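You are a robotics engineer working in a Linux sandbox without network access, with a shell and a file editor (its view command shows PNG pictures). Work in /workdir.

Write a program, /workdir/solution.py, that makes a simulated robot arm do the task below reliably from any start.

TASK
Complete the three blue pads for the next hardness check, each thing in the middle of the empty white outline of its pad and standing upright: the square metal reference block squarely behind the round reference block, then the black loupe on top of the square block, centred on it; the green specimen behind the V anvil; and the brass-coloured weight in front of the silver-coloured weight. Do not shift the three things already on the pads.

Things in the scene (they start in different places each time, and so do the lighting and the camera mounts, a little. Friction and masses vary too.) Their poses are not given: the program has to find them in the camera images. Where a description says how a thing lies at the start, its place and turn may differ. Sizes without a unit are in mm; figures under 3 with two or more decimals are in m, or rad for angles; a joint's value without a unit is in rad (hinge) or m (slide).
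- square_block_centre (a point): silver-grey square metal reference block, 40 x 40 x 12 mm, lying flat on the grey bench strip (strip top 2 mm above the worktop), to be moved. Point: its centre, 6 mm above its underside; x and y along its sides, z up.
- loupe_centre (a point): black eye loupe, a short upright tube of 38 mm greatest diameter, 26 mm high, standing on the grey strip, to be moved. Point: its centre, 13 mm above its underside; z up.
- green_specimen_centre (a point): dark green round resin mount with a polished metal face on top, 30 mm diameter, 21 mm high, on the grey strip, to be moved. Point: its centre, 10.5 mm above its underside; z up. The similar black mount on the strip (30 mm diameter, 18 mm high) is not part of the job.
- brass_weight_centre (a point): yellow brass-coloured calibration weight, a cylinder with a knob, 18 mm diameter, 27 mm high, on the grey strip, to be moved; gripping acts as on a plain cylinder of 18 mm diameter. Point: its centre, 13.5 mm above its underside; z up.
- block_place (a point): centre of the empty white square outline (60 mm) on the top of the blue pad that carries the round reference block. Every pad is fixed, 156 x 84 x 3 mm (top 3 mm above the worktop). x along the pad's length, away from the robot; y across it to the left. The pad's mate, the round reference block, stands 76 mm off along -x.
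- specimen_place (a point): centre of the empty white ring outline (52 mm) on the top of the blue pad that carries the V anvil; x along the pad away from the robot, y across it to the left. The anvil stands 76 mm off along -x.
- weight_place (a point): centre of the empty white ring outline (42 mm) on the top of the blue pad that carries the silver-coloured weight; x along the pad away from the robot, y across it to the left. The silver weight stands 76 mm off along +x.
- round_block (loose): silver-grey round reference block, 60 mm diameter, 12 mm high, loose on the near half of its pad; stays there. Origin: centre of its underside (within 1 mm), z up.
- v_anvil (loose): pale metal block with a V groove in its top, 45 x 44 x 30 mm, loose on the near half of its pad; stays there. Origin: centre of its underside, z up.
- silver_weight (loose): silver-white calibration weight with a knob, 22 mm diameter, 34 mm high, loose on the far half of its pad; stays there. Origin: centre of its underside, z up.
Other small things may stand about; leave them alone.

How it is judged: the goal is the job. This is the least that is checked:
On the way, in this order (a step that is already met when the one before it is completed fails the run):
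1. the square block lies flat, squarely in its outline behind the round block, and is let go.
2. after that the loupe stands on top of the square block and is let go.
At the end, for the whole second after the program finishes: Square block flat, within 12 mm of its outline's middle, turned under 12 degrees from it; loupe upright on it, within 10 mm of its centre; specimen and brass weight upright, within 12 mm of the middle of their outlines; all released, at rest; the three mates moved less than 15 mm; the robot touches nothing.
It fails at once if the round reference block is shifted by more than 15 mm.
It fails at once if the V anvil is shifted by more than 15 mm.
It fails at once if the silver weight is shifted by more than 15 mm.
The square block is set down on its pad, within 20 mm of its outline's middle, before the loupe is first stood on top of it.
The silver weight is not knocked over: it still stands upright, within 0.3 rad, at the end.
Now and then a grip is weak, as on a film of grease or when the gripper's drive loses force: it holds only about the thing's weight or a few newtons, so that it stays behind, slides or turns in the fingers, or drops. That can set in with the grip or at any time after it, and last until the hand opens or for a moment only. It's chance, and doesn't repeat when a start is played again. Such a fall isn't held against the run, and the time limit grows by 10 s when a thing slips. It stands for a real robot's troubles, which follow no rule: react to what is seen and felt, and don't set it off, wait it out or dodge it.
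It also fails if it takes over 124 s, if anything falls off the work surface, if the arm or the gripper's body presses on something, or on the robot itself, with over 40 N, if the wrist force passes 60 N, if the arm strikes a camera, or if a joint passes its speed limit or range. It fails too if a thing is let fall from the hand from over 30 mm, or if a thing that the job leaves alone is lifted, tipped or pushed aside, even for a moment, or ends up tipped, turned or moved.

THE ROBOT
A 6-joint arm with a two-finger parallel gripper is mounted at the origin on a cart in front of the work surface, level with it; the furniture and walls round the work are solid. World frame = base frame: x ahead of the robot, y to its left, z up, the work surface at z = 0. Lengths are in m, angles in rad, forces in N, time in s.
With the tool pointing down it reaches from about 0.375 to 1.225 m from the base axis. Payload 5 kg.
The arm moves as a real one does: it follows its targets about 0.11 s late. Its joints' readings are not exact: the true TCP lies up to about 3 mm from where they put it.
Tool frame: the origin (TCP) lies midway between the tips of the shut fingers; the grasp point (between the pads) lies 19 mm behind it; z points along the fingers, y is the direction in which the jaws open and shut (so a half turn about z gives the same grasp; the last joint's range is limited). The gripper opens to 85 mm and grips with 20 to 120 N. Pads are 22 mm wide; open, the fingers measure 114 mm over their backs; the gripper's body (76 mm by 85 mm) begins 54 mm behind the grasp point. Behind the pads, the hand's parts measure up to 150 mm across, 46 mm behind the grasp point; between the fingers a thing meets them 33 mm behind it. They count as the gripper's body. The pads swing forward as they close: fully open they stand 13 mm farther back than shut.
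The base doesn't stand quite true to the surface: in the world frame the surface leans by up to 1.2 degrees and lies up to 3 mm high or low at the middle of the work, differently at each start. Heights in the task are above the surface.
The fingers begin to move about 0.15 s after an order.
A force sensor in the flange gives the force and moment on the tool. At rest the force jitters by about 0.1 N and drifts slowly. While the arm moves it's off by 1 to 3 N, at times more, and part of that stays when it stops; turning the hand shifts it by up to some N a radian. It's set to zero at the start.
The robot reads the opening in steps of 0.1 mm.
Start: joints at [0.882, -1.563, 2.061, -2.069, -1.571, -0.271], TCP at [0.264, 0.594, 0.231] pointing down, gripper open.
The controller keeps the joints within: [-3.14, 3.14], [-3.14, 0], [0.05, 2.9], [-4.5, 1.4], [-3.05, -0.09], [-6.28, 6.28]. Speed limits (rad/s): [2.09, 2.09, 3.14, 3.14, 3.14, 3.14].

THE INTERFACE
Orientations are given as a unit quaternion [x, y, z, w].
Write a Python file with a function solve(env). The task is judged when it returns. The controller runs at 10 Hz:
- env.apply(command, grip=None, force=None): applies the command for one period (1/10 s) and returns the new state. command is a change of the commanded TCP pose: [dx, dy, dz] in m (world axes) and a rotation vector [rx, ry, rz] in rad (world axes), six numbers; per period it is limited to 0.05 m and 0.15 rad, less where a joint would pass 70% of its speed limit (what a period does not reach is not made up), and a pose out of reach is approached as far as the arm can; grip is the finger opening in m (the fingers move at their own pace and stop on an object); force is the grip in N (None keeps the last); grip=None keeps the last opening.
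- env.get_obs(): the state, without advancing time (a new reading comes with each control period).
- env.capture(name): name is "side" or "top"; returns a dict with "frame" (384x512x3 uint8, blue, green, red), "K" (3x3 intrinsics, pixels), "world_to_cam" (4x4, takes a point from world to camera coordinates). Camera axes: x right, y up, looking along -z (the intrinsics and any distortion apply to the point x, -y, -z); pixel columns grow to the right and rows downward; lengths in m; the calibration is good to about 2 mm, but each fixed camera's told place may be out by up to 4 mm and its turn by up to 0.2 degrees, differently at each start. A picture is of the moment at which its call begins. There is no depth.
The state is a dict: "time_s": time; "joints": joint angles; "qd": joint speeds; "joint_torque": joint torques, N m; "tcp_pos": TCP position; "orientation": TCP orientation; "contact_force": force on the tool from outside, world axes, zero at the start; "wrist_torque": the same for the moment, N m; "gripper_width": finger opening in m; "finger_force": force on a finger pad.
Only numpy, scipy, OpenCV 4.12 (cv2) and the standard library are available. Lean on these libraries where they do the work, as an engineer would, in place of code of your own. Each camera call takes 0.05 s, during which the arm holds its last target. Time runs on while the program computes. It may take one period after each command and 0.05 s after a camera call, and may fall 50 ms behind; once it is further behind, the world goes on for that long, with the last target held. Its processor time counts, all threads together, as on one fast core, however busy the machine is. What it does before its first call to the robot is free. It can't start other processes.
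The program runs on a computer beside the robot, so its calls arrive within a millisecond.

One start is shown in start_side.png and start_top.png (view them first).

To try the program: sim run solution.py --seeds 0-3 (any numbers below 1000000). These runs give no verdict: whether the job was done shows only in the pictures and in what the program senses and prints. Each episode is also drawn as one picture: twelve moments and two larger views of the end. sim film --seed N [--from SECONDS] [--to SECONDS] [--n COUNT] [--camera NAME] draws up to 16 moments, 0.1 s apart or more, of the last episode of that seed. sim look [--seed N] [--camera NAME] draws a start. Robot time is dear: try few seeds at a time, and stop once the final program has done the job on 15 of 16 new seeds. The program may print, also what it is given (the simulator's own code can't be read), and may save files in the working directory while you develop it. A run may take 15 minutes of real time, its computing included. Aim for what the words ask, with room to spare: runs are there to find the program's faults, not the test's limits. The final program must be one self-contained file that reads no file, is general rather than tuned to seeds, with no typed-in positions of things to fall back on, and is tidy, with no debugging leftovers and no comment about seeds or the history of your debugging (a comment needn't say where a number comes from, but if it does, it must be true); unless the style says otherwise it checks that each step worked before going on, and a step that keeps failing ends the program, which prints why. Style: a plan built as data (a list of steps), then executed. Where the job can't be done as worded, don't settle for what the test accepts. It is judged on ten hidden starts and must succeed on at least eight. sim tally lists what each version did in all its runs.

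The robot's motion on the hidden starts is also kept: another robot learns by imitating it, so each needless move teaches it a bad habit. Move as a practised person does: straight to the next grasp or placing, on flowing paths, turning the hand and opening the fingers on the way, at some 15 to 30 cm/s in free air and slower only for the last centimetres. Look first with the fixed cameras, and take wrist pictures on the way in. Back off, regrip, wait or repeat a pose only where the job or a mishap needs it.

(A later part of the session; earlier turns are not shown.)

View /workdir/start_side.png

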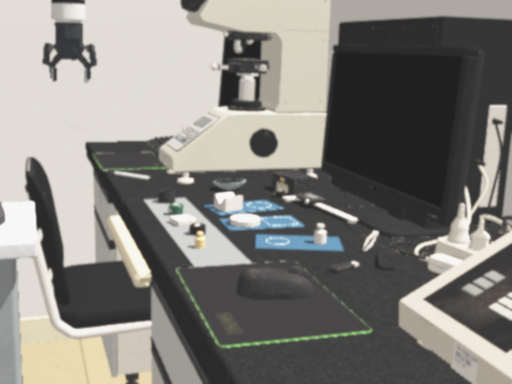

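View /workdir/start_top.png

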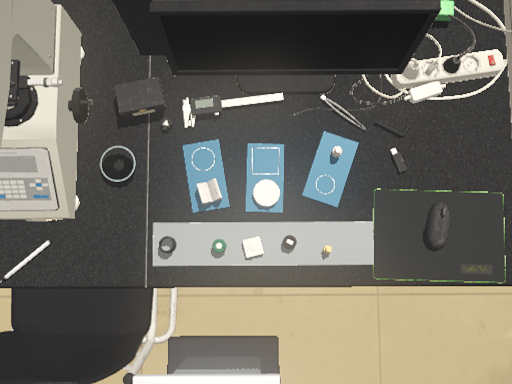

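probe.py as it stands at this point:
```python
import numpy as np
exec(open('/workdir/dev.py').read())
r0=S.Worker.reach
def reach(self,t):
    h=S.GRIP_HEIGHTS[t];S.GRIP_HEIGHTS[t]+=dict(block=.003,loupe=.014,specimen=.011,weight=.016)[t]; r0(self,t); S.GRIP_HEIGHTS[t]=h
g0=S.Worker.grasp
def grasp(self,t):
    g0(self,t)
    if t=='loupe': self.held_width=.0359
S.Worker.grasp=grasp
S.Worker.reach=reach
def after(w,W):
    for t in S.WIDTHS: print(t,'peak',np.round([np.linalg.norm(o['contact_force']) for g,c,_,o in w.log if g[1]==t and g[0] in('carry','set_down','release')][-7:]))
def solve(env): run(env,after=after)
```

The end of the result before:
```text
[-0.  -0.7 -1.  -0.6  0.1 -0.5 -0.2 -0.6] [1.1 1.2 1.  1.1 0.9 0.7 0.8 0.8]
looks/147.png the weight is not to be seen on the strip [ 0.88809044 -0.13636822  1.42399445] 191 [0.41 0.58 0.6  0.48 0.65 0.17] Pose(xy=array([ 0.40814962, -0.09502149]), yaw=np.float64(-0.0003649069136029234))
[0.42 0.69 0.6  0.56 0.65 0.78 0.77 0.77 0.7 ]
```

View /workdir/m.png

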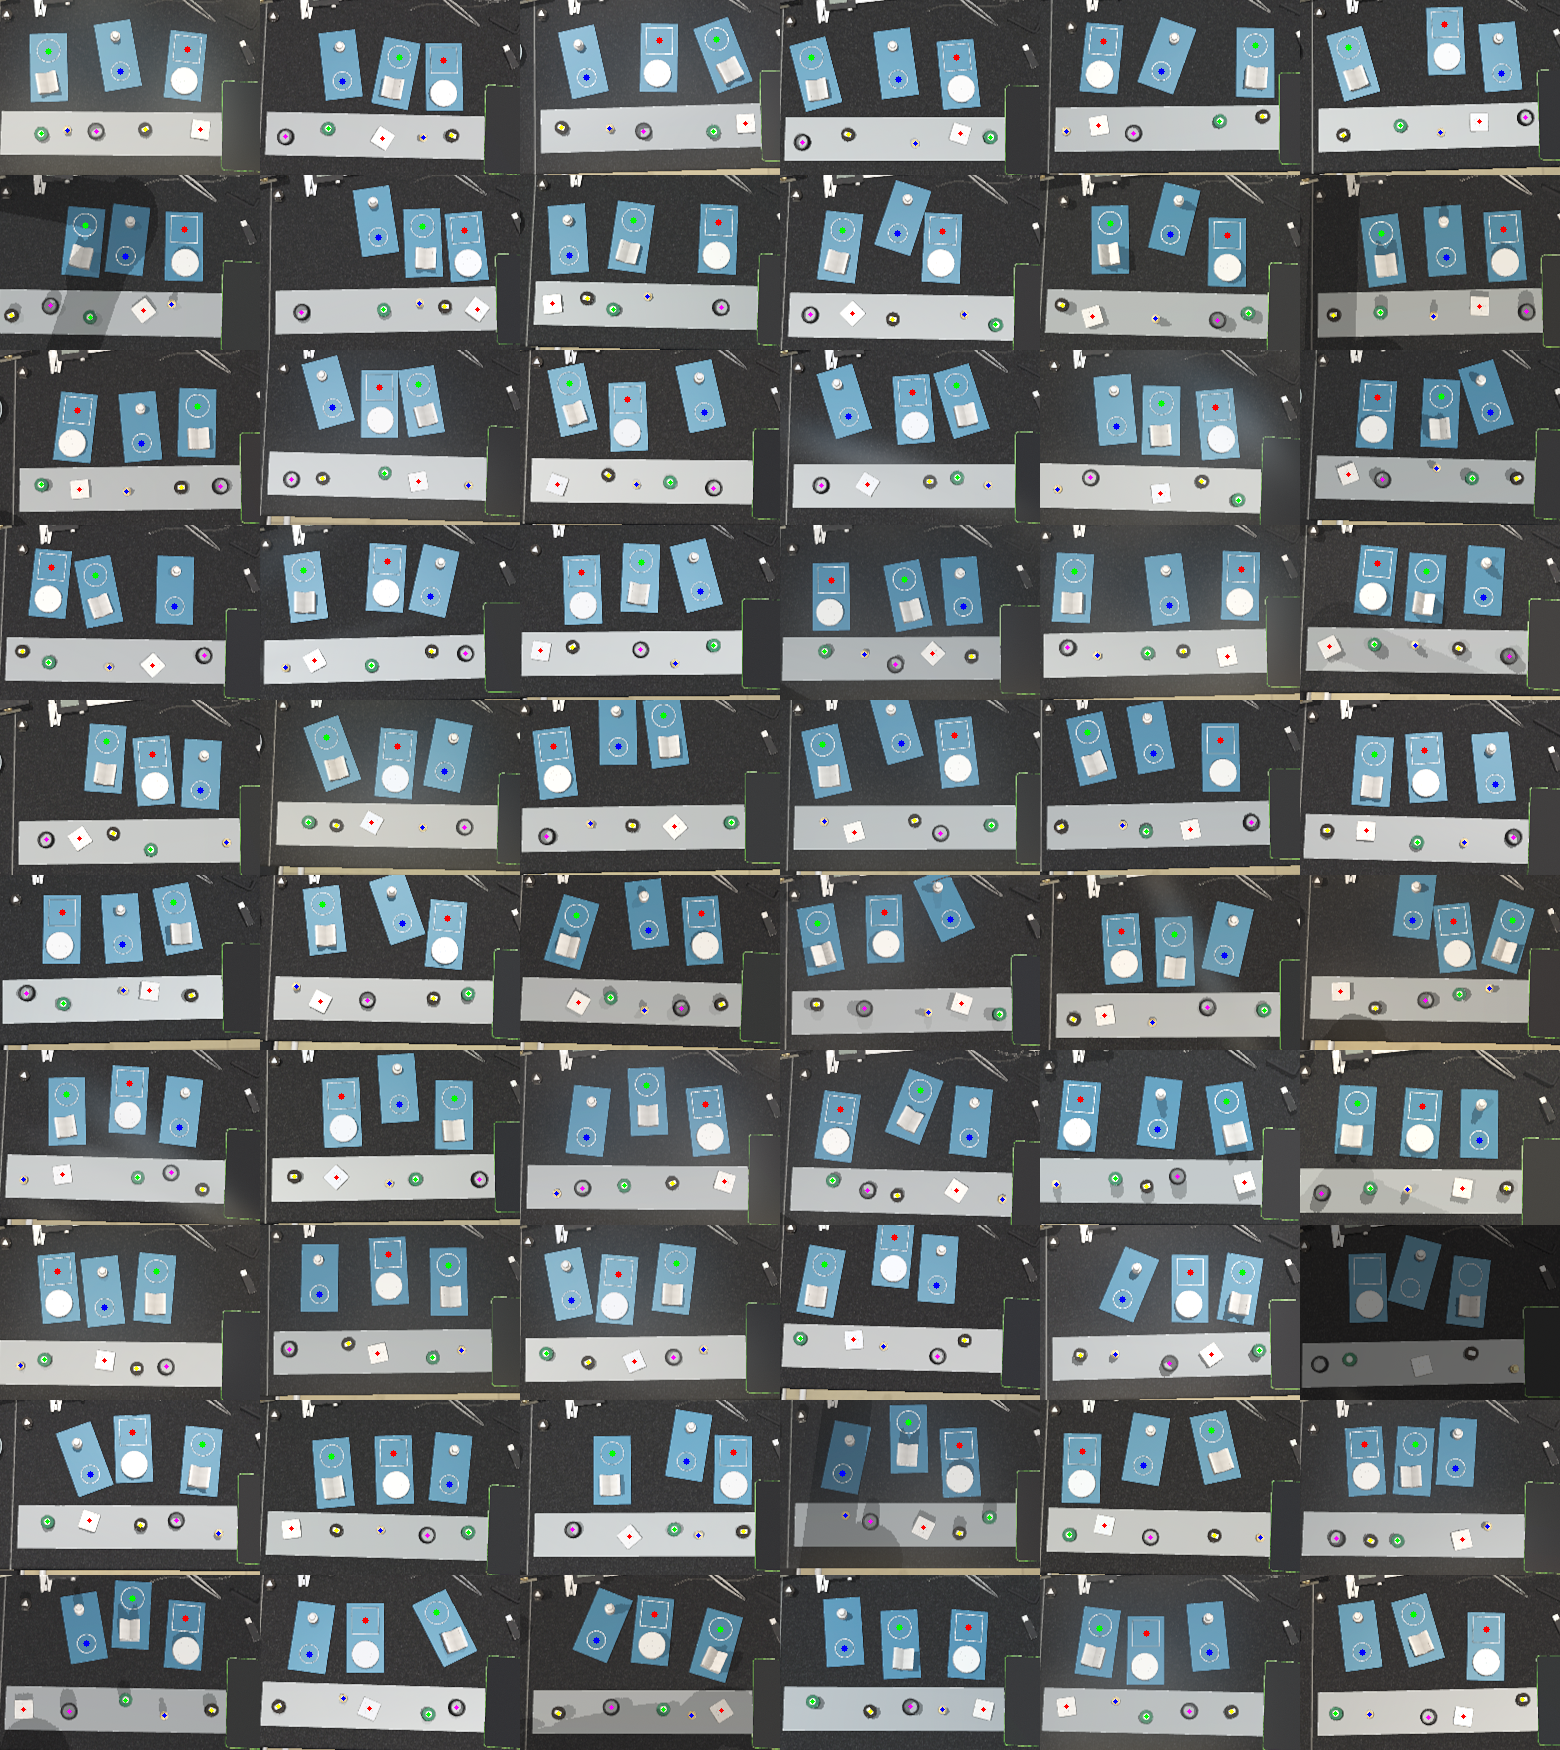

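```bash
cd /workdir; python3 - <<'E'
s=open('probe.py').read()
s=s.replace("if t=='loupe': self.held_width=.0359","self.held_width=dict(block=.0394,loupe=.0362,specimen=.0291,weight=.017)[t]").replace("weight=.016","weight=.009").replace("specimen=.011","specimen=.008")
open('probe.py','w').write(s)
s=open('drop.py').read()
s=s.replace("cnt={","when.update(block=99,specimen=99,loupe=10,weight=9);cnt={")
open('drop2.py','w').write(s)
E
sim run probe.py --seeds 10 | grep -v WEAK;  sim run drop2.py --seeds 30 | grep -v WEAK; sim run drop2.py --seeds 34-35 | grep -v WEAK
```

```bash
cd /workdir; sed -n 1,330p solution.py
```

```bash
cd /workdir; sed -n '330,$p' solution.py
```

```text
seed 10: ran (27.02 s, 0.12 s of it while the program computed)
  peaks (forces smoothed over 0.04 s; joint_speed as a share of its limit): {'wrist_N': 19.88, 'joint_speed': 0.34}
  printed:
      down block w 39.4 dz 3.0 F 3.7 t 7.6
    block placed, 1.9 mm off its place, turned 0.2 degrees
      down loupe w 36.2 dz 13.8 F 15.6 t 12.4
    loupe placed, 1.3 mm off its place
      down specimen w 29.1 dz 8.3 F 11.4 t 17.9
    specimen placed, 1.1 mm off its place
      down weight w 17.0 dz 9.7 F 16.1 t 23.9
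    weight placed, 0.8 mm off its place
    All three pads are complete.
    block peak [2. 2. 1. 3. 2. 2. 1.]
    loupe peak [ 2.  2.  2. 16. 17.  2.  2.]
    specimen peak [ 2.  2.  2. 12. 15.  1.  1.]
    weight peak [ 2.  2.  2. 16. 17.  1.  2.]
    /workdir/logs/1799222405_3658.pkl
seed 10 drawn, picture: /workdir/pics/film_77_10.png
1 run
seed 30: ran (65.23 s, 0.08 s of it while the program computed)
  peaks (forces smoothed over 0.04 s; joint_speed as a share of its limit): {'wrist_N': 21.47, 'joint_speed': 0.36}
  printed:
      down block w 39.4 dz -0.4 F 7.7 t 6.9
    block placed, 1.8 mm off its place, turned 0.9 degrees
      DROP loupe 10 [ 0.502 -0.124  0.065] t 10.8
    carry loupe failed: it slipped from the fingers
      found loupe [ 0.553 -0.194] lying 90 t 13.1
      down loupe w 36.4 dz 1.2 F 11.5 t 17.3
      found loupe [ 0.438 -0.199] lying 269 t 19.3
      down loupe w 36.0 dz 1.9 F 2.1 t 25.1
      found loupe [ 0.439 -0.191] upright 0 t 27.6
      down loupe w 36.2 dz -0.3 F 4.3 t 31.8
    loupe placed, 0.1 mm off its place
      down specimen w 29.1 dz -0.3 F 8.6 t 37.8
    specimen placed, 1.8 mm off its place
      DROP weight 9 [ 0.486 -0.024  0.058] t 41.1
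    carry weight failed: it slipped from the fingers
      found weight [ 0.547 -0.07 ] lying 79 t 43.2
      down weight w 16.9 dz 1.1 F 3.4 t 47.4
      found weight [ 0.437 -0.096] lying 91 t 49.4
      down weight w 16.5 dz -0.9 F 15.3 t 55.5
      found weight [ 0.439 -0.095] upright 0 t 58.0
      down weight w 17.0 dz -0.2 F 11.6 t 62.1
    weight placed, 1.2 mm off its place
    All three pads are complete.
    /workdir/logs/1799222772_3680.pkl
seed 30 drawn, picture: /workdir/pics/film_78_30.png
1 run
seed 34: ran (56.03 s, 0.23 s of it while the program computed)
  peaks (forces smoothed over 0.04 s; joint_speed as a share of its limit): {'wrist_N': 18.28, 'joint_speed': 0.5}
  printed:
      down block w 39.4 dz -0.1 F 14.0 t 6.1
    block placed, 0.3 mm off its place, turned 1.2 degrees
      DROP loupe 10 [ 0.527 -0.069  0.044] t 9.7
    carry loupe failed: it slipped from the fingers
      found loupe [ 0.582 -0.038] lying 234 t 12.0
      down loupe w 36.0 dz 2.1 F 9.9 t 16.3
      found loupe [ 0.436 -0.092] upright 0 t 18.3
      down loupe w 36.2 dz 0.4 F 7.4 t 22.4
    loupe placed, 1.2 mm off its place
      down specimen w 29.0 dz -0.1 F 10.6 t 28.0
    specimen placed, 2.3 mm off its place
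      DROP weight 9 [ 0.469 -0.265  0.06 ] t 31.4
    carry weight failed: it slipped from the fingers
      found weight [ 0.535 -0.186] lying 68 t 33.5
      down weight w 16.8 dz 0.6 F 14.9 t 37.8
      found weight [ 0.436 -0.186] lying 90 t 39.8
      down weight w 16.2 dz -1.7 F 0.3 t 46.0
      found weight [ 0.437 -0.184] upright 0 t 48.5
      down weight w 17.0 dz 0.4 F 8.5 t 52.7
    weight placed, 1.3 mm off its place
    All three pads are complete.
    /workdir/logs/1799223135_3701.pkl
seed 35: ran (19.87 s, 0.33 s of it while the program computed)
  peaks (forces smoothed over 0.04 s; joint_speed as a share of its limit): {'wrist_N': 6.41, 'joint_speed': 0.37}
  printed:
    carry block failed: it slipped from the fingers
      found block [ 0.449 -0.127] upright -35 t 6.3
      down block w 39.4 dz -0.4 F 2.8 t 11.1
    block placed, 0.6 mm off its place, turned 0.6 degrees
      DROP loupe 10 [ 0.548 -0.296  0.05 ] t 14.6
    carry loupe failed: it slipped from the fingers
    Stopped: the loupe cannot be found
    /workdir/logs/1799222975_3702.pkl
seed 34 drawn, picture: /workdir/pics/film_80_34.png
seed 35 drawn, picture: /workdir/pics/film_80_35.png
2 run
```

```text
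"""Complete the three blue pads for the next hardness check.

The top camera finds the pads and the things, the side camera adds the height and lean of the
bench, and both are corrected against the robot's own hand. The job is a list of steps
(make_plan), run by execute; after a mishap the robot looks again and plans what is left.
Lengths are in m, except for outlines and rectified views, which are in mm.
"""
from collections import Counter, namedtuple

import cv2
import numpy as np
from scipy import fft
from scipy.ndimage import gaussian_filter1d, map_coordinates
from scipy.optimize import least_squares, linear_sum_assignment, minimize
from scipy.spatial.transform import Rotation

MM = 1e-3
UP = np.array([0.0, 0.0, 1.0])

# ---------------------------------------------------------------- the job

Body = namedtuple("Body", "radius height")
BODIES = {
    "block": Body(0.028, 0.012),
    "loupe": Body(0.019, 0.026),
    "specimen": Body(0.015, 0.021),
    "weight": Body(0.009, 0.027),
    "black mount": Body(0.015, 0.018),
    "round block": Body(0.030, 0.012),
    "anvil": Body(0.032, 0.030),
    "silver weight": Body(0.011, 0.034),
}
# The things to move, in order, and their widths between the jaws.
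WIDTHS = {"block": 0.040, "loupe": 0.038, "specimen": 0.030, "weight": 0.018}
# Each pad, named after the thing that goes on it: its mate, and how far along the pad from
# its middle the outline lies. The mate stands as far the other way.
PADS = {"block": ("round block", 0.038), "specimen": ("anvil", 0.038),
        "weight": ("silver weight", -0.038)}
PAD_SIZE, PAD_TOP = (0.156, 0.084), 0.003
STRIP_SIZE, STRIP_TOP = (0.097, 0.490), 0.002
WORK_ZONE = np.array([[0.35, -0.46], [0.78, 0.22]])  # the part of the bench that is searched

PLACE_TOLERANCE, TURN_TOLERANCE = 0.007, np.radians(7)
MAX_TRIES, MAX_PLANS = 4, 14

Step = namedtuple("Step", "action thing")
Pose = namedtuple("Pose", "xy yaw")


class Mishap(Exception):
    """A step did not work."""


class GivingUp(Exception):
    """The job cannot be finished."""


def make_plan(scene):
    """The steps to do next: all that is left of the job, or first the righting of a toppled thing."""
    things = [thing for thing in WIDTHS if not scene.in_place(thing)]
    for thing in things:
        if scene.seen[thing].posture != "upright":
            fetch = ("lean_in", "grasp", "turn_over") if scene.ready_to_turn(thing) else ("reach", "grasp", "carry")
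            return [Step(action, thing) for action in (*fetch, "set_down", "release", "find")]

    plan, unchecked = [], []  # a thing is checked once the hand is out of the camera's way
    for thing in things:
        plan += [Step("reach", thing), *unchecked, Step("grasp", thing), Step("carry", thing),
                 Step("set_down", thing), Step("release", thing)]
        unchecked = [Step("check", thing)]
    if things:
        plan += [Step("withdraw", things[-1]), *unchecked]
    return plan


# ---------------------------------------------------------------- geometry

def turn(points, angle):
    c, s = np.cos(angle), np.sin(angle)
    return np.asarray(points) @ np.array([[c, s], [-s, c]])


def wrap(angle, period):
    return (angle + period / 2) % period - period / 2


def circle(radius):
    angles = np.linspace(0, 2 * np.pi, 49)
    return radius * np.c_[np.cos(angles), np.sin(angles)]


def rectangle(length, width):
    return np.array([(-1, -1), (1, -1), (1, 1), (-1, 1), (-1, -1)]) * (length / 2, width / 2)


def mirrored(half):
    """The closed outline of which the half with y < 0 is given."""
    half = np.array(half)
    return np.vstack([half, half[::-1] * (1, -1), half[:1]])


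def resample(line, spacing):
    """Evenly spaced points along a polyline, with their distances along it."""
    along = np.r_[0, np.cumsum(np.linalg.norm(np.diff(line, axis=0), axis=1))]
    even = np.linspace(0, along[-1], max(int(along[-1] / spacing), 2) + 1)
    return np.column_stack([np.interp(even, along, column) for column in line.T]), even


def outline(*lines, spacing=1.0):
    """Points and inward normals of polylines that run anticlockwise round a shape."""
    points, normals = [], []
    for line in lines:
        dense, _ = resample(np.asarray(line, float), spacing)
        step = np.diff(dense, axis=0)
        points.append(dense[:-1] + step / 2)
        normals.append(turn(step / np.linalg.norm(step, axis=1, keepdims=True), np.pi / 2))
    return np.vstack(points), np.vstack(normals)


def box_distance(points, pose, size):
    """Distance of points from a rectangle, zero inside it."""
    local = np.abs(turn(np.asarray(points) - pose.xy, -pose.yaw)) - np.asarray(size) / 2
    return np.linalg.norm(np.maximum(local, 0), axis=-1)


# ---------------------------------------------------------------- pictures

def brightness(image):
    return np.maximum(np.maximum(image[..., 0], image[..., 1]), image[..., 2])


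def darkness(image):
    return -brightness(image)


def blueness(image):
    return image[..., 0] - image[..., 2]


def greenness(image):
    return np.maximum(image[..., 1] - np.maximum(image[..., 0], image[..., 2]), 0)


def yellowness(image):
    return np.maximum(np.minimum(image[..., 1], image[..., 2]) - image[..., 0], 0)


# How a thing looks from above: what sets it off, its outline, the height at which that outline
# is best seen and the turns to try. For finding it again, also the least score that is believed,
# its posture, and the span of change against the background that counts (to leave out shadows).
MIN_SCORE, CLEAR_SCORE = 0.4, 0.85
Look = namedtuple("Look", "feature shape height angles least posture span",
                  defaults=[(0.0,), MIN_SCORE, "upright", (-np.inf, np.inf)])
LOOKS = {
    "block": Look(brightness, outline(rectangle(40, 40)), 0.011, np.radians(range(-45, 45, 9)), 0.5),
    "loupe": Look(darkness, outline(circle(18.5), circle(13)[::-1]), 0.014, least=0.72),
    "specimen": Look(greenness, outline(circle(15)), 0.011),
    "weight": Look(yellowness, outline(circle(9)), 0.011),
    "black mount": Look(darkness, outline(circle(15)), 0.009),
}
# How things can look after a fall; lying ones have their tops towards +x. On the black bench
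# only the loupe's lit upper surface stands out.
FULL_TURN = np.radians(range(0, 360, 15))
FALLEN_LOOKS = {
    "block": [],
    "loupe": [Look(darkness, outline(mirrored([(-14.5, -18), (14.5, -14)])), 0.017, FULL_TURN, 0.5, "lying",
                   span=(0.5, 0.85)),
              Look(brightness, outline(mirrored([(-13, -15), (13, -12)])), 0.024, FULL_TURN, 0.45, "lying"),
              Look(brightness, outline(circle(17), circle(12.5)[::-1]), 0.026, least=0.45)],
    "specimen": [Look(greenness, outline(rectangle(21, 30)), 0.015, FULL_TURN[:12], 0.5, "lying")],
    "weight": [Look(yellowness, outline(mirrored([(-13.5, -9), (5, -9), (6, -5), (13.5, -5)])), 0.009,
                    FULL_TURN, 0.5, "lying")],
}
PAD_LOOK = Look(blueness, outline(rectangle(*PAD_SIZE) / MM), PAD_TOP, np.radians(range(-39, 40, 3)))
STRIP_LOOK = Look(brightness, outline(rectangle(*STRIP_SIZE) / MM), STRIP_TOP, np.radians([-1, 0, 1]))
MARKINGS = {"block": rectangle(61, 61), "specimen": circle(26.5), "weight": circle(21.5)}

# Half of the open hand as the side camera sees it at the start: mm across and above the TCP.
HAND_EDGE = np.array([(0, 75), (22, 75), (40, 55), (55, 54), (72, 64), (66, 116), (57, 117),
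                      (48, 113), (41, 113), (37, 117), (36, 150)])
HAND_HOLE = np.array([(52, 68), (47, 71), (33, 92), (42, 106), (53, 93), (55, 70), (52, 68)])
# The blue cap on the wrist, as two rims: radius, height above the TCP, slant away from the base.
CAP_RIMS = [(0.0453, 0.335, -0.08), (0.0475, 0.319, -0.43)]
# The white band above the gripper: radius, height of its middle above the TCP, half its width in mm.
BAND_RADIUS, BAND_HEIGHT, BAND_HALF = 0.038, 0.1975, 24.7


def sample(image, points):
    return map_coordinates(image, np.moveaxis(points, -1, 0)[::-1], order=1, mode="nearest")


def edge_field(feature):
    """Gradient of a feature image, levelled off so that edges count alike in sun and shade."""
    smooth = cv2.GaussianBlur(feature, (0, 0), 1.0)
    gx = cv2.Sobel(smooth, cv2.CV_32F, 1, 0, scale=1 / 8)
    gy = cv2.Sobel(smooth, cv2.CV_32F, 0, 1, scale=1 / 8)
    level = cv2.magnitude(gx, gy) + 2.5
    return cv2.merge([gx / level, gy / level])


def score_map(field, shape, angles, shrink=1):
    """Best agreement of an outline with an edge field at each pixel, and the turn that gives it."""
    small = cv2.resize(field, None, fx=1 / shrink, fy=1 / shrink, interpolation=cv2.INTER_AREA)
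    rows, columns = small.shape[:2]
    margin = int(np.abs(shape[0]).max() / shrink)
    size = (fft.next_fast_len(rows + margin), fft.next_fast_len(columns + margin))
    spectrum = fft.fft2(small[..., 0] + 1j * small[..., 1], size)
    best, best_angle = np.full((rows, columns), -1, np.float32), np.zeros((rows, columns), np.float32)
    for angle in angles:
        cells = np.rint(turn(shape[0], angle) / shrink).astype(int)
        normals = turn(shape[1], angle) / len(cells)
        kernel = np.zeros(size, np.complex64)
        np.add.at(kernel, (cells[:, 1] % size[0], cells[:, 0] % size[1]), normals[:, 0] + 1j * normals[:, 1])
        score = fft.ifft2(spectrum * fft.fft2(kernel).conj()).real[:rows, :columns]
        best_angle[score > best] = angle
        best = np.maximum(best, score)
    return [cv2.resize(a, field.shape[1::-1], interpolation=cv2.INTER_NEAREST) for a in (best, best_angle)]


def best_match(field, shape, scores, angles=None):
    """Refine the peak of a score map: (score, pixel, turn). Without angles there is no turning."""
    peak = np.array(cv2.minMaxLoc(scores)[3])
    points, normals = shape
    gx, gy = cv2.split(field)
    lever = np.abs(points).max()

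    def cost(x):
        angle = x[2] / lever if len(x) > 2 else 0.0
        at, inward = turn(points, angle) + x[:2], turn(normals, angle)
        return -np.mean(sample(gx, at) * inward[:, 0] + sample(gy, at) * inward[:, 1])

    start = np.r_[peak, [] if angles is None else angles[peak[1], peak[0]] * lever]
    simplex = np.vstack([start, start + 1.5 * np.eye(len(start))])
    fit = minimize(cost, start, method="Nelder-Mead",
                   options={"initial_simplex": simplex, "xatol": 0.1, "fatol": 1e-3})
    return -fit.fun, fit.x[:2], 0.0 if angles is None else fit.x[2] / lever


class Camera:
    """A fixed camera, as told, with a correction (rotation vector, shift) applied to its pose."""

    def __init__(self, shot, correction):
        to_camera = shot["world_to_cam"]
        self.eye = np.linalg.inv(to_camera)[:3, 3] + correction[3:]
        self.lens = shot["K"] @ np.diag([1, -1, -1]) @ to_camera[:3, :3] @ cv2.Rodrigues(correction[:3])[0]

    def project(self, points):
        pixels = (points - self.eye) @ self.lens.T
        return pixels[..., :2] / pixels[..., 2:]

    def onto(self, pixels, plane, height):
        """The points that pixels show, at a height above the plane z = plane . (x, y, 1)."""
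        inverse = np.linalg.inv(self.lens)
        rays = pixels @ inverse[:, :2].T + inverse[:, 2]
        normal = np.array([-plane[0], -plane[1], 1.0])
        return self.eye + rays * ((plane[2] + height - normal @ self.eye) / (rays @ normal))[..., None]


class View:
    """A picture rectified onto a plane in space, at 1 mm a pixel."""

    def __init__(self, camera, frame, origin, axes, size):
        self.camera, self.origin, self.axes = camera, origin, np.array(axes) * MM
        homography = camera.lens @ np.c_[self.axes.T, origin - camera.eye]
        self.image = cv2.warpPerspective(
            frame.astype(np.float32), homography, tuple(int(n) for n in size),
            flags=cv2.INTER_LINEAR | cv2.WARP_INVERSE_MAP, borderMode=cv2.BORDER_REPLICATE)

    def point(self, at):
        return self.origin + at @ self.axes

    def pixel(self, at):
        """Where a spot of the view lies in the camera's picture."""
        return self.camera.project(self.point(at))


# ---------------------------------------------------------------- the scene

# Something seen by the top camera: its pixel, the height above the bench of what that pixel
# shows, its turn, the height of what it rests on, and whether it is upright, lying or inverted.
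# Its place follows from the calibration.
Sighting = namedtuple("Sighting", "pixel height yaw base posture", defaults=["upright"])


class Scene:
    """The cameras' corrections, the plane of the bench, and where everything is."""

    # Expected spread of the unknowns: top camera, side camera, bench plane.
    SPREAD = np.r_[[0.002] * 3, [0.0025] * 3, [0.002] * 3, [0.0025] * 3, [0.03] * 3]

    def __init__(self, top_shot, side_shot, tcp):
        self.top_shot, self.side_shot = top_shot, side_shot
        self.unknowns = np.zeros(15)
        self.top, self.side, self.plane = self.unpack(self.unknowns)
        self.seen, self.caps, self.bands = {}, [], []
        self.handled = set()  # things not seen since the hand last had them
        self.find_strip_and_pads()
        self.hand = self.find_hand(tcp)
        self.edges = None
        self.adjust()
        for reach in (6.0, 2.0):
            self.edges = self.pair_edges(reach)
            self.adjust()
        self.find_things()
        # The top picture without the things that are still to be placed.
        self.background = cv2.inpaint(top_shot["frame"], self.patch(*WIDTHS), 2, cv2.INPAINT_TELEA)

    # -- calibration

    def unpack(self, unknowns):
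        x = unknowns * self.SPREAD
        return Camera(self.top_shot, x[:6]), Camera(self.side_shot, x[6:12]), x[12:]

    def adjust(self):
        """Fit both cameras and the bench to the hand, the wrist cap and the edges both cameras see."""
        def residuals(unknowns):
            top, side, plane = self.unpack(unknowns)
            parts = [unknowns, (side.project(self.hand[0]) - self.hand[1]) / 0.4]
            parts += [(top.project(point) - pixel) / 0.4 for point, pixel in self.caps]
            parts += [(side.project(point) - pixel)[1:] / 0.2 for point, pixel in self.bands]
            if self.edges:
                top_pixels, heights, side_pixels, normals = self.edges
                miss = np.sum((side.project(top.onto(top_pixels, plane, heights)) - side_pixels) * normals, axis=1)
                parts.append(0.5 * np.arctan(miss / 0.5))
            return np.concatenate(parts)

        self.unknowns = least_squares(residuals, self.unknowns, method="lm", ftol=1e-4).x
        self.top, self.side, self.plane = self.unpack(self.unknowns)

    def find_hand(self, tcp):
```

```text
    def find_hand(self, tcp):
        """The TCP and its pixel in the side picture, from the open hand's silhouette."""
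        across = np.cross(tcp - self.side.eye, UP)
        across /= np.linalg.norm(across)
        view = View(self.side, self.side_shot["frame"], tcp - 0.1 * across - 0.03 * UP, [across, UP], (200, 200))
        shape = outline(HAND_EDGE, HAND_HOLE, HAND_EDGE[::-1] * (-1, 1), HAND_HOLE[::-1] * (-1, 1))
        field = edge_field(darkness(view.image) / 4)
        score, at, _ = best_match(field, shape, score_map(field, shape, [0.0])[0])
        if score < MIN_SCORE:
            raise GivingUp("the side camera does not see the hand")
        return tcp, view.pixel(at)

    def sight_band(self, frame, state):
        """Correct the side camera by how high it sees the white band on the wrist."""
        across = np.cross(state["tcp_pos"] - self.side.eye, UP)
        across /= np.linalg.norm(across)
        middle = state["tcp_pos"] + BAND_HEIGHT * UP + BAND_RADIUS * np.cross(across, UP)
        view = View(self.side, frame, middle - 0.02 * across - 0.04 * UP, [across, UP], (41, 81))
        profile = brightness(view.image).mean(axis=1)
        rise, rows = np.gradient(gaussian_filter1d(profile, 1.5)), np.arange(len(profile))
        tried = 40 + np.arange(-10, 10, 0.1)
        contrast = np.interp(tried - BAND_HALF, rows, rise) - np.interp(tried + BAND_HALF, rows, rise)
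        if contrast.max() > 5.0:
            weights = np.maximum(contrast - contrast.max() / 2, 0)
            self.bands.append((middle, view.pixel(np.array([20, np.average(tried, weights=weights)]))))
            self.adjust()

    def sight_cap(self, frame, state):
        """Correct the top camera by where it sees the cap on the wrist."""
        tcp, ring = state["tcp_pos"], circle(1.0)
        centre = tcp + CAP_RIMS[0][1] * UP
        rims = np.vstack([np.c_[turn(radius * ring, state["joints"][0]), height + slant * radius * ring[:, 0]]
                          for radius, height, slant in CAP_RIMS])
        flat = self.top.onto(self.top.project(tcp + rims), np.zeros(3), centre[2]) - centre
        hull = cv2.convexHull((flat[:, :2] / MM).astype(np.float32))[:, 0]
        shape = outline(np.vstack([hull, hull[:1]]))
        view = View(self.top, frame, centre - (0.075, 0.075, 0), np.eye(3)[:2], (150, 150))
        field = edge_field(blueness(view.image))
        score, at, _ = best_match(field, shape, score_map(field, shape, [0.0])[0])
        if score > MIN_SCORE and np.linalg.norm(view.point(at) - centre) < 0.015:
            self.caps.append((centre, view.pixel(at)))
            self.adjust()

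    def pair_edges(self, reach):
        """Find the edges of the pads and the strip in the side picture, within reach pixels."""
        xy, inward, heights = [], [], []
        for name, size in [("strip", STRIP_SIZE)] + [(pad + " pad", PAD_SIZE) for pad in PADS]:
            pose = self.pose(name)
            rim, normals = outline(rectangle(*size), spacing=0.008)
            keep = np.abs(normals).max(axis=1) > 0.999
            if name == "strip":
                keep &= np.abs(normals[:, 0]) > 0.5  # its ends may be covered
            xy.append(pose.xy + turn(rim[keep], pose.yaw))
            inward.append(turn(normals[keep], pose.yaw))
            # On the sides that face the camera, the edge seen is the lower one.
            facing = np.sum((xy[-1] - self.side.eye[:2]) * inward[-1], axis=1) > 0
            heights.append(np.where(facing, 0.0, self.seen[name].height))
        xy, inward, heights = (np.concatenate(part) for part in (xy, inward, heights))
        points = self.above(xy, heights)
        pixels = self.side.project(points)
        along = self.side.project(self.above(xy + turn(inward, np.pi / 2) * MM, heights)) - pixels
        normals = turn(along / np.linalg.norm(along, axis=1, keepdims=True), np.pi / 2)

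        image = brightness(self.side_shot["frame"].astype(np.float32))
        offsets = np.arange(-reach, reach + 0.01, 0.1)
        line = pixels[:, None] + offsets[:, None] * normals[:, None]
        rise = sample(image, line + 0.8 * normals[:, None]) - sample(image, line - 0.8 * normals[:, None])
        best = rise.argmax(axis=1)
        good = (rise.max(axis=1) > 15) & (best > 0) & (best < len(offsets) - 1)
        if good.sum() < 40:
            raise GivingUp("the side camera does not see the pads")
        found = line[np.arange(len(best)), best]
        return self.top.project(points)[good], heights[good], found[good], normals[good]

    # -- where things are

    def above(self, xy, height):
        return np.insert(xy, 2, xy @ self.plane[:2] + self.plane[2] + height, axis=-1)

    def pose(self, name):
        sighting = self.seen[name]
        return Pose(self.top.onto(sighting.pixel, self.plane, sighting.height)[:2], sighting.yaw)

    def expect(self, thing, pose, base):
        """Note where the hand has left a thing."""
        pixel = self.top.project(self.above(pose.xy, base))
        self.seen[thing] = self.seen[thing]._replace(pixel=pixel, height=base, yaw=pose.yaw, base=base)
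        self.handled.add(thing)

    def target(self, thing):
        """The pose a thing is to be brought to, and the height of what it is to rest on."""
        if self.seen[thing].posture != "upright":
            return self.turning_place(thing), STRIP_TOP
        if thing == "loupe":
            return self.pose("block"), PAD_TOP + BODIES["block"].height
        pad = self.pose(thing + " pad")
        return Pose(pad.xy + turn((PADS[thing][1], 0), pad.yaw), pad.yaw), PAD_TOP

    def turning_place(self, thing):
        """The freest spot on the middle of the strip, where the hand can lean both ways along it."""
        strip, obstacles = self.pose("strip"), self.obstacles(thing)
        spots = strip.xy + np.outer(np.arange(-0.16, 0.11, 0.01), (0, 1))
        room = (np.linalg.norm(spots[:, None] - obstacles[:, :2], axis=2) - obstacles[:, 2]).min(axis=1)
        preference = np.minimum(room, 0.07) - 0.02 * np.linalg.norm(spots - self.pose(thing).xy, axis=1)
        return Pose(spots[preference.argmax()], np.pi / 2)

    def ready_to_turn(self, thing):
        pose, place = self.pose(thing), self.turning_place(thing)
        aligned = self.seen[thing].posture == "inverted" or abs(wrap(pose.yaw - place.yaw, np.pi)) < 0.4
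        return aligned and np.linalg.norm(pose.xy - place.xy) < 0.025

    def misplacement(self, thing):
        """How far a thing is from its target, and how far turned."""
        pose, (target, _) = self.pose(thing), self.target(thing)
        turned = abs(wrap(pose.yaw - target.yaw, np.pi / 2)) if thing == "block" else 0.0
        return np.linalg.norm(pose.xy - target.xy), turned

    def in_place(self, thing):
        distance, turned = self.misplacement(thing)
        return self.seen[thing].posture == "upright" and distance < PLACE_TOLERANCE and turned < TURN_TOLERANCE

    def support(self, thing, xy):
        """Height of what a thing seen at xy rests on."""
        for other, radius in (("block", 0.020), ("round block", 0.030), ("anvil", 0.022)):
            if other != thing and np.linalg.norm(xy - self.pose(other).xy) < radius:
                return self.seen[other].base + BODIES[other].height
        if any(box_distance(xy, self.pose(pad + " pad"), PAD_SIZE) < BODIES[thing].radius / 2 for pad in PADS):
            return PAD_TOP
        return STRIP_TOP if box_distance(xy, self.pose("strip"), STRIP_SIZE) < BODIES[thing].radius else 0.001

    def obstacles(self, *but):
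        """Rows of x, y, radius, top height."""
        return np.array([[*self.pose(name).xy, body.radius, self.seen[name].base + body.height]
                         for name, body in BODIES.items() if name not in but])

    # -- finding them

    def from_above(self, frame, height, zone=WORK_ZONE):
        axes = np.c_[np.eye(2), self.plane[:2]]
        return View(self.top, frame, self.above(zone[0], height), axes, (zone[1] - zone[0]) / MM)

    def find_strip_and_pads(self):
        view = self.from_above(self.top_shot["frame"], PAD_TOP)
        field = edge_field(STRIP_LOOK.feature(view.image) / 2)
        score, at, yaw = best_match(field, STRIP_LOOK.shape, *score_map(field, STRIP_LOOK.shape, STRIP_LOOK.angles, 3))
        if score < MIN_SCORE:
            raise GivingUp("the grey strip is not to be seen")
        self.seen["strip"] = Sighting(view.pixel(at), STRIP_TOP, yaw, 0.0)

        field = edge_field(PAD_LOOK.feature(view.image))
        scores, angles = score_map(field, PAD_LOOK.shape, PAD_LOOK.angles, 3)
        lines = cv2.morphologyEx(view.image[..., 2], cv2.MORPH_TOPHAT, np.ones((11, 11), np.uint8))
        pads, marked = [], []
        for _ in PADS:
            score, at, yaw = best_match(field, PAD_LOOK.shape, scores, angles)
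            if score < MIN_SCORE:
                raise GivingUp("fewer than three pads are to be seen")
            cv2.circle(scores, tuple(int(n) for n in at), 75, -1.0, -1)
            pads.append((at, yaw))
            marked.append([np.median(sample(lines, at + turn(outline(MARKINGS[name])[0] + (along / MM, 0), yaw)))
                           for name, (_, along) in PADS.items()])
        for name, index in zip(PADS, linear_sum_assignment(np.transpose(marked), maximize=True)[1]):
            (at, yaw), (mate, along) = pads[index], PADS[name]
            self.seen[name + " pad"] = Sighting(view.pixel(at), PAD_TOP, yaw, 0.0)
            self.seen[mate] = Sighting(view.pixel(at - turn((along / MM, 0), yaw)), PAD_TOP, yaw, PAD_TOP)

    def find_things(self):
        """Find everything on the strip, the most distinct first."""
        strip = self.pose("strip")
        corners = strip.xy + turn(rectangle(*STRIP_SIZE), strip.yaw)
        zone = np.array([corners.min(axis=0) - 0.015, corners.max(axis=0) + 0.015])
        taken = []
        for name in ("specimen", "weight", "loupe", "black mount", "block"):
            look = LOOKS[name]
            view = self.from_above(self.top_shot["frame"], STRIP_TOP + look.height, zone)
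            field = edge_field(look.feature(view.image))
            scores, angles = score_map(field, look.shape, look.angles, 2)
            for xy in taken:
                cv2.circle(scores, tuple(int(n) for n in (xy - zone[0]) / MM), 28, -1.0, -1)
            score, at, yaw = best_match(field, look.shape, scores, angles if name == "block" else None)
            if score < MIN_SCORE:
                raise GivingUp(f"the {name} is not to be seen on the strip")
            self.seen[name] = Sighting(view.pixel(at), STRIP_TOP + look.height, yaw, STRIP_TOP)
            taken.append(view.point(at)[:2])

    def patch(self, *things):
        """Mask of the top picture round the things."""
        mask = np.zeros(self.top_shot["frame"].shape[:2], np.uint8)
        for thing in things:
            rim = self.above(self.pose(thing).xy + circle(BODIES[thing].radius + 0.007), self.seen[thing].height)
            cv2.fillConvexPoly(mask, np.rint(self.top.project(rim)).astype(np.int32), 255)
        return mask

    def find_again(self, thing, frame, within):
        """Look for a thing, upright or lying, round where it last was, in what differs from the background."""
        last = self.pose(thing).xy
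        zone = np.clip([last - within - 0.03, last + within + 0.03], *WORK_ZONE)
        height = self.seen[thing].base + LOOKS[thing].height
        now, bare = self.from_above(frame, height, zone), self.from_above(self.background, height, zone)
        now_log, bare_log = np.log(now.image + 10), np.log(bare.image + 10)
        matches = []
        for look in (LOOKS[thing], *FALLEN_LOOKS[thing]):
            field = edge_field(150 * np.clip(look.feature(now_log) - look.feature(bare_log), *look.span))
            scores, angles = score_map(field, look.shape, look.angles, 2)
            for other in set(LOOKS) - {thing, "block"}:
                cv2.circle(scores, tuple(int(n) for n in (self.pose(other).xy - zone[0]) / MM), 20, -1.0, -1)
            score, at, yaw = best_match(field, look.shape, scores, angles if len(look.angles) > 1 else None)
            if score > look.least:
                matches.append((score, at, yaw, look))
            if score > CLEAR_SCORE:
                break
        if not matches:
            return False
        _, at, yaw, look = max(matches, key=lambda match: match[0])
        base = self.support(thing, now.point(at)[:2])
        self.seen[thing] = Sighting(now.pixel(at), base + look.height, yaw, base, look.posture)
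        if thing == "specimen" and look.posture == "upright" and not self.metal_face_up(frame):
            self.seen[thing] = self.seen[thing]._replace(posture="inverted")
        self.handled.discard(thing)
        if self.in_place(thing):
            cv2.copyTo(frame, self.patch(thing), self.background)
        return True

    def metal_face_up(self, frame):
        top = self.seen["specimen"].base + BODIES["specimen"].height
        red = frame[..., 2].astype(np.float32)
        middle, rim = (np.median(sample(red, self.top.project(self.above(self.pose("specimen").xy + circle(r), top))))
                       for r in (0.002, 0.011))
        return middle > 1.3 * rim


# ---------------------------------------------------------------- the arm

PERIOD = 0.1
RAISE = np.array([0.0, 0.0, 1.0, 0.0, 0.0])
SPEED, ACCELERATION = 0.28, 0.8
TURN_RATES = np.array([1.2, 0.6])  # of yaw and lean
NEAREST_REACH = 0.39
GRIP_FORCE = 20.0
FINGER_WIDTH, FINGER_THICKNESS = 0.022, 0.0145


def ease(share):
    return share ** 2 * (3 - 2 * share)


def rounded(corners):
    """A dense path along a polyline, with its corners cut by Bezier curves."""
    corners = np.array(corners)
    t = np.linspace(0, 1, 25)[:, None]
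    path = [corners[:1]]
    for before, corner, after in zip(corners, corners[1:], corners[2:]):
        ends = []
        for leg in (before - corner, after - corner):
            length = max(np.linalg.norm(leg), 1e-9)
            cut = min(0.04, 0.8 * length) if np.allclose(leg[:2], 0) else min(0.06, 0.5 * length)
            ends.append(corner + leg * cut / length)
        path.append((1 - t) ** 2 * ends[0] + 2 * t * (1 - t) * corner + t ** 2 * ends[1])
    return resample(np.vstack(path + [corners[-1:]]), MM)


def trajectory(corners, angles_from, angles_to, end_speed):
    """Poses (x, y, z, yaw, lean), one a period, that flow through the corners and end gently."""
    path, along = rounded(corners)
    spacing = along[1]
    sideways = np.r_[0, np.cumsum(np.linalg.norm(np.diff(path[:, :2], axis=0), axis=1))]
    share = sideways / sideways[-1] if sideways[-1] > 0.01 else along / along[-1]
    angles = angles_from + np.outer((share + ease(share)) / 2, angles_to - angles_from)

    bend = np.linalg.norm(np.gradient(np.gradient(path, spacing, axis=0), spacing, axis=0), axis=1)
    speed = np.minimum.reduce([np.full(len(path), SPEED), np.sqrt(ACCELERATION / (bend + 1e-6)),
                               (TURN_RATES / (np.abs(np.gradient(angles, spacing, axis=0)) + 1e-6)).min(axis=1),
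                               0.015 + 5.0 * (along[-1] - along)])
    speed[[0, -1]] = 0.0, end_speed
    gain = 2 * ACCELERATION * along
    squared = np.minimum.accumulate(speed ** 2 - gain) + gain
    squared = np.minimum.accumulate((squared + gain)[::-1])[::-1] - gain
    speed = np.sqrt(np.maximum(squared, 0))
    times = np.r_[0, np.cumsum(2 * spacing / (speed[:-1] + speed[1:] + 1e-9))]
    ticks = np.linspace(0, times[-1], int(np.ceil(times[-1] / PERIOD)) + 1)[1:]
    return np.column_stack([np.interp(ticks, times, column) for column in (*path.T, *angles.T)])


class Arm:
    """Keeps the commanded pose: x, y, z, yaw (the direction the jaws move in) and lean about that direction."""

    def __init__(self, env):
        self.env, self.state = env, env.get_obs()
        jaws = Rotation.from_quat(self.state["orientation"]).apply((0, 1, 0))
        self.pose = np.r_[self.state["tcp_pos"], np.arctan2(jaws[1], jaws[0]), 0.0]

    @property
    def width(self):
        return self.state["gripper_width"]

    @property
    def push(self):
        return self.state["contact_force"][2]

    def step(self, pose=None, grip=None):
        pose = self.pose if pose is None else pose
        rotation = Rotation.from_euler("ZX", pose[3:]) * Rotation.from_euler("ZX", self.pose[3:]).inv()
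        self.state = self.env.apply([*(pose - self.pose)[:3], *rotation.as_rotvec()], grip, GRIP_FORCE)
        self.pose = pose

    def rise(self, height, grip=None):
        self.step(self.pose + height * RAISE, grip)

    def arch(self, goal, yaw, cruise, lean=0.0, end_speed=0.0):
        """Trajectory up to the cruising height, across (keeping within reach) and down to the goal."""
        here = self.pose[:3]
        first, last = np.r_[here[:2], max(here[2], cruise)], np.r_[goal[:2], max(goal[2], cruise)]
        line = np.linspace(first, last, 41)
        radii = np.linalg.norm(line[:, :2], axis=1)
        corners = [here, first, last, goal]
        if radii.min() < min(NEAREST_REACH, radii[0], radii[-1]):
            scale = (NEAREST_REACH + 0.01) / radii.min()
            corners.insert(2, line[radii.argmin()] * (scale, scale, 1))
        distinct = [c for i, c in enumerate(corners) if i == 0 or np.linalg.norm(c - corners[i - 1]) > 1e-6]
        return trajectory(distinct, self.pose[3:], np.array([yaw, lean]), end_speed)


# ---------------------------------------------------------------- the steps

# Height of the TCP above a thing's underside when it is grasped.
GRIP_HEIGHTS = {"block": 0.003, "loupe": 0.004, "specimen": 0.0045, "weight": 0.005}
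HEADROOM = 0.028  # of the TCP above what it passes over
GRASP_GAP, RELEASE_GAP = 0.020, 0.012  # opening beyond a thing's width
# A thing is lowered slowly from this far above its place; from higher if it may have slid down.
HOVER, SLID_HOVER = 0.007, 0.020
LOWERING_SPEED, TOUCH_SPEED = 0.013, 0.007
TOUCH_ZONE = 0.002  # how well the height of a place is known
TOUCH_FORCE, BUMP_FORCE = 2.0, 6.0
# To turn a thing over, the hand leans this far each way, with the TCP this far from both the
# side the thing rests on and the side it is to rest on.
LEAN, LEAN_INSET = np.pi / 4, 0.012


def finger_clearance(xy, yaws, opening, obstacles):
    """For each yaw, the least distance between the open fingers at xy and the obstacles."""
    size = (opening + 2 * FINGER_THICKNESS, FINGER_WIDTH)
    return np.array([np.min(box_distance(obstacles[:, :2], Pose(xy, yaw), size) - obstacles[:, 2]) for yaw in yaws])


class Worker:
    """Carries out the steps of a plan; each raises Mishap if it did not work."""

    def __init__(self, env):
        self.env, self.arm = env, Arm(env)
        self.scene = Scene(env.capture("top"), env.capture("side"), self.arm.state["tcp_pos"])
        self.place_yaw = self.held_width = self.free_push = self.rest_height = None

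    def look(self):
        frame = self.env.capture("top")["frame"]
        self.scene.sight_cap(frame, self.arm.state)
        return frame

    def look_from_side(self):
        self.scene.sight_band(self.env.capture("side")["frame"], self.arm.state)

    def cruise(self, goal, *carried):
        """A height that clears everything near the straight way to the goal."""
        obstacles = self.scene.obstacles(*carried)
        way = np.linspace(self.arm.pose[:2], goal[:2], 50)
        gaps = np.linalg.norm(way[:, None] - obstacles[:, :2], axis=2).min(axis=0) - obstacles[:, 2]
        top = obstacles[gaps < 0.06, 3].max(initial=0.015)
        return self.scene.above(way, top + HEADROOM)[:, 2].max()

    def choose_yaws(self, thing):
        """Jaw directions for the grasp and the placing: room for the fingers, then least turning."""
        scene, now = self.scene, self.arm.pose[3]
        pose, (target, base) = scene.pose(thing), scene.target(thing)
        if scene.seen[thing].posture == "lying":
            picks = now + wrap(pose.yaw - now + np.array([np.pi / 2]), np.pi)
            places = picks + wrap(target.yaw - pose.yaw, np.pi)
        elif thing == "block":
            picks = now + wrap(pose.yaw - now + np.array([0, np.pi / 2]), np.pi)
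            places = now + wrap(target.yaw - now, np.pi / 2) + np.pi / 2 * np.arange(-2, 3)
        else:
            picks, places = now + np.radians(range(-90, 91, 5)), now + np.radians(range(-180, 181, 5))

        def crowding(xy, yaws, gap, floor):
            obstacles = scene.obstacles(thing)
            obstacles = obstacles[obstacles[:, 3] > floor + MM]
            room = finger_clearance(xy, yaws, WIDTHS[thing] + gap, obstacles)
            return (np.maximum(0.016 - room, 0) / 0.006) ** 2

        cost = (np.abs(picks - now) + crowding(pose.xy, picks, GRASP_GAP, scene.seen[thing].base))[:, None]
        cost = cost + np.abs(places - picks[:, None]) + crowding(target.xy, places, RELEASE_GAP, base)
        last_joint = self.arm.state["joints"][5] - (places - now)
        cost += 100.0 * (np.abs(last_joint) > 4.5)
        pick, place = np.unravel_index(cost.argmin(), cost.shape)
        return picks[pick], places[place]

    def come_down(self, thing, offset, height, yaw, lean=0.0):
        """Bring the open fingers down round the thing. The first way in also corrects the cameras."""
        arm, scene = self.arm, self.scene

        def grasp_point():
            return scene.above(scene.pose(thing).xy + offset, scene.seen[thing].base + height)

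        goal = grasp_point()
        if np.linalg.norm(goal[:2]) < NEAREST_REACH - 0.01:
            raise Mishap("it is too near the robot to reach")
        cruise = self.cruise(goal)
        shift, free_push = np.zeros(5), arm.push
        sightings = [] if scene.caps else [self.look, self.look_from_side]
        for pose in arm.arch(goal, yaw, cruise, lean):
            if sightings and np.linalg.norm(pose[:2] - goal[:2]) < 0.06 + 0.05 * len(sightings):
                sightings.pop()()
            shift[:3] += np.clip(grasp_point() - goal - shift[:3], -0.002, 0.002)
            aloft = arm.state["tcp_pos"][2] > cruise - 0.015
            arm.step(pose + shift, WIDTHS[thing] + GRASP_GAP if aloft else None)
            if aloft:
                free_push = arm.push
            elif arm.push - free_push > BUMP_FORCE:
                arm.rise(0.01)
                raise Mishap("the fingers came down on something")

    def reach(self, thing):
        yaw, self.place_yaw = self.choose_yaws(thing)
        self.come_down(thing, np.zeros(2), GRIP_HEIGHTS[thing], yaw)

    def lean_in(self, thing):
        """Reach for a toppled thing with the hand leaning over the side that is to come on top."""
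        lying, body = self.scene.seen[thing].posture == "lying", BODIES[thing]
        heading = self.scene.pose(thing).yaw if lying else np.pi / 2
        yaw = self.arm.pose[3] + wrap(heading - np.pi / 2 - self.arm.pose[3], np.pi)
        offset = turn((LEAN_INSET - (body.height / 2 if lying else body.radius), 0), heading)
        self.come_down(thing, offset, LEAN_INSET, yaw, -LEAN * np.sign(np.sin(heading - yaw)))

    def grasp(self, thing):
        arm = self.arm
        for _ in range(15):
            before = arm.width
            arm.step(grip=0.0)
            stopped = abs(arm.width - before) < 0.0003 and arm.width < WIDTHS[thing] + GRASP_GAP / 2
            if stopped or arm.state["finger_force"] > 0.9 * GRIP_FORCE:
                break
        if not 0.65 * WIDTHS[thing] < arm.width < WIDTHS[thing] + 0.004:
            raise Mishap(f"the fingers closed to {arm.width / MM:.1f} mm")
        self.held_width = arm.width

    def feel_hold(self, thing):
        if self.arm.width < 0.6 * WIDTHS[thing]:
            self.scene.expect(thing, Pose(self.arm.state["tcp_pos"][:2], 0.0), PAD_TOP)
            raise Mishap("it slipped from the fingers")

    def carry(self, thing):
        """Take the thing to just above its place, feeling for a change in the grip on the way."""
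        arm, scene = self.arm, self.scene
        target, base = scene.target(thing)
        goal = scene.above(target.xy, base + GRIP_HEIGHTS[thing] + HOVER)
        cruise = max(self.cruise(goal, thing), goal[2] + 0.02)
        slid, margin = False, 0.0
        for pose in arm.arch(goal, self.place_yaw, cruise, end_speed=LOWERING_SPEED):
            if slid:
                margin = min(margin + 0.004, SLID_HOVER - HOVER)
            arm.step(pose + margin * RAISE)
            self.feel_hold(thing)
            slid |= arm.width < self.held_width - 0.00015 or arm.state["finger_force"] < 0.7 * GRIP_FORCE
            if np.linalg.norm(arm.state["tcp_pos"][:2] - goal[:2]) > 0.003:
                self.free_push = arm.push
            elif arm.push - self.free_push > BUMP_FORCE:
                break
        self.rest_height = goal[2] - HOVER
        scene.expect(thing, target, base)

    def turn_over(self, thing):
        """Lift the thing a little and swing the leaning hand to the other side."""
        arm, start = self.arm, self.arm.pose
        end = start * (1, 1, 1, 1, -1) + HOVER * RAISE
        for share in ease(np.linspace(0, 1, 29)[1:]):
            arm.step(start + share * (end - start) + 0.02 * np.sin(np.pi * share) * RAISE)
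            self.feel_hold(thing)
        self.free_push, self.rest_height = arm.push, start[2]

    def set_down(self, thing):
        """Lower the thing until its support is felt, or as far as the fingertips may go."""
        arm = self.arm
        while arm.push - self.free_push < TOUCH_FORCE and arm.pose[2] > self.rest_height - TOUCH_ZONE:
            near = arm.pose[2] < self.rest_height + TOUCH_ZONE
            arm.rise(-PERIOD * (TOUCH_SPEED if near else LOWERING_SPEED))
            self.feel_hold(thing)

    def release(self, thing):
        arm = self.arm
        opening = self.held_width + RELEASE_GAP
        arm.rise(arm.state["tcp_pos"][2] - arm.pose[2], opening)
        for _ in range(10):
            if arm.width > opening - RELEASE_GAP / 2:
                return
            arm.step()
        raise Mishap("the fingers do not open")

    def check(self, thing):
        if not self.scene.find_again(thing, self.look(), 0.03):
            raise Mishap("it is not seen at its place")
        if self.scene.seen[thing].posture != "upright":
            raise Mishap(f"it is {self.scene.seen[thing].posture}")
        distance, turned = self.scene.misplacement(thing)
        verdict = f"{distance / MM:.1f} mm off its place" + (f", turned {np.degrees(turned):.1f} degrees" if turned else "")
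        if not self.scene.in_place(thing):
            raise Mishap(f"it is {verdict}")
        print(f"{thing} placed, {verdict}")

    def move_clear(self, xy):
        goal = np.r_[xy, 0.0]
        goal[2] = max(self.cruise(goal), 0.07)
        for pose in self.arm.arch(goal, self.arm.pose[3], goal[2]):
            self.arm.step(pose)

    def withdraw(self, thing):
        """Draw the hand back far enough for the top camera to see the pads."""
        self.move_clear((NEAREST_REACH + 0.02, self.arm.pose[1]))

    def find(self, thing):
        """Move the hand aside, empty, and look for the thing and for any other not seen since it was handled."""
        arm, scene = self.arm, self.scene
        if arm.width > 0.008 and arm.state["finger_force"] > 1.0:
            self.held_width = arm.width
            self.release(thing)
        missing = scene.handled | {thing}
        for aside, within in ((0.16, 0.10), (0.35, 0.25)):
            left = min(max(scene.pose(name).xy[1] for name in missing) + aside, WORK_ZONE[1, 1] + aside / 5)
            self.move_clear((NEAREST_REACH + 0.01, left))
            arm.step()
            frame = self.look()
            missing = {name for name in missing if not scene.find_again(name, frame, within)}
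            if not missing:
                return
        raise GivingUp(f"the {' and the '.join(missing)} cannot be found")


def execute(worker):
    """Run plans until nothing is left to do. A mishap ends a plan, and the next starts from a new look."""
    failures = Counter()
    for _ in range(MAX_PLANS):
        plan = make_plan(worker.scene)
        if not plan:
            return
        for action, thing in plan:
            try:
                getattr(worker, action)(thing)
            except Mishap as mishap:
                print(f"{action} {thing} failed: {mishap}")
                failures[thing] += 1
                if failures[thing] >= MAX_TRIES:
                    raise GivingUp(f"the {thing} failed {MAX_TRIES} times") from mishap
                worker.find(thing)
                break
    raise GivingUp(f"the job is not done after {MAX_PLANS} plans")


def solve(env):
    try:
        execute(Worker(env))
    except (Mishap, GivingUp) as reason:
        print(f"Stopped: {reason}")
    else:
        print("All three pads are complete.")
```

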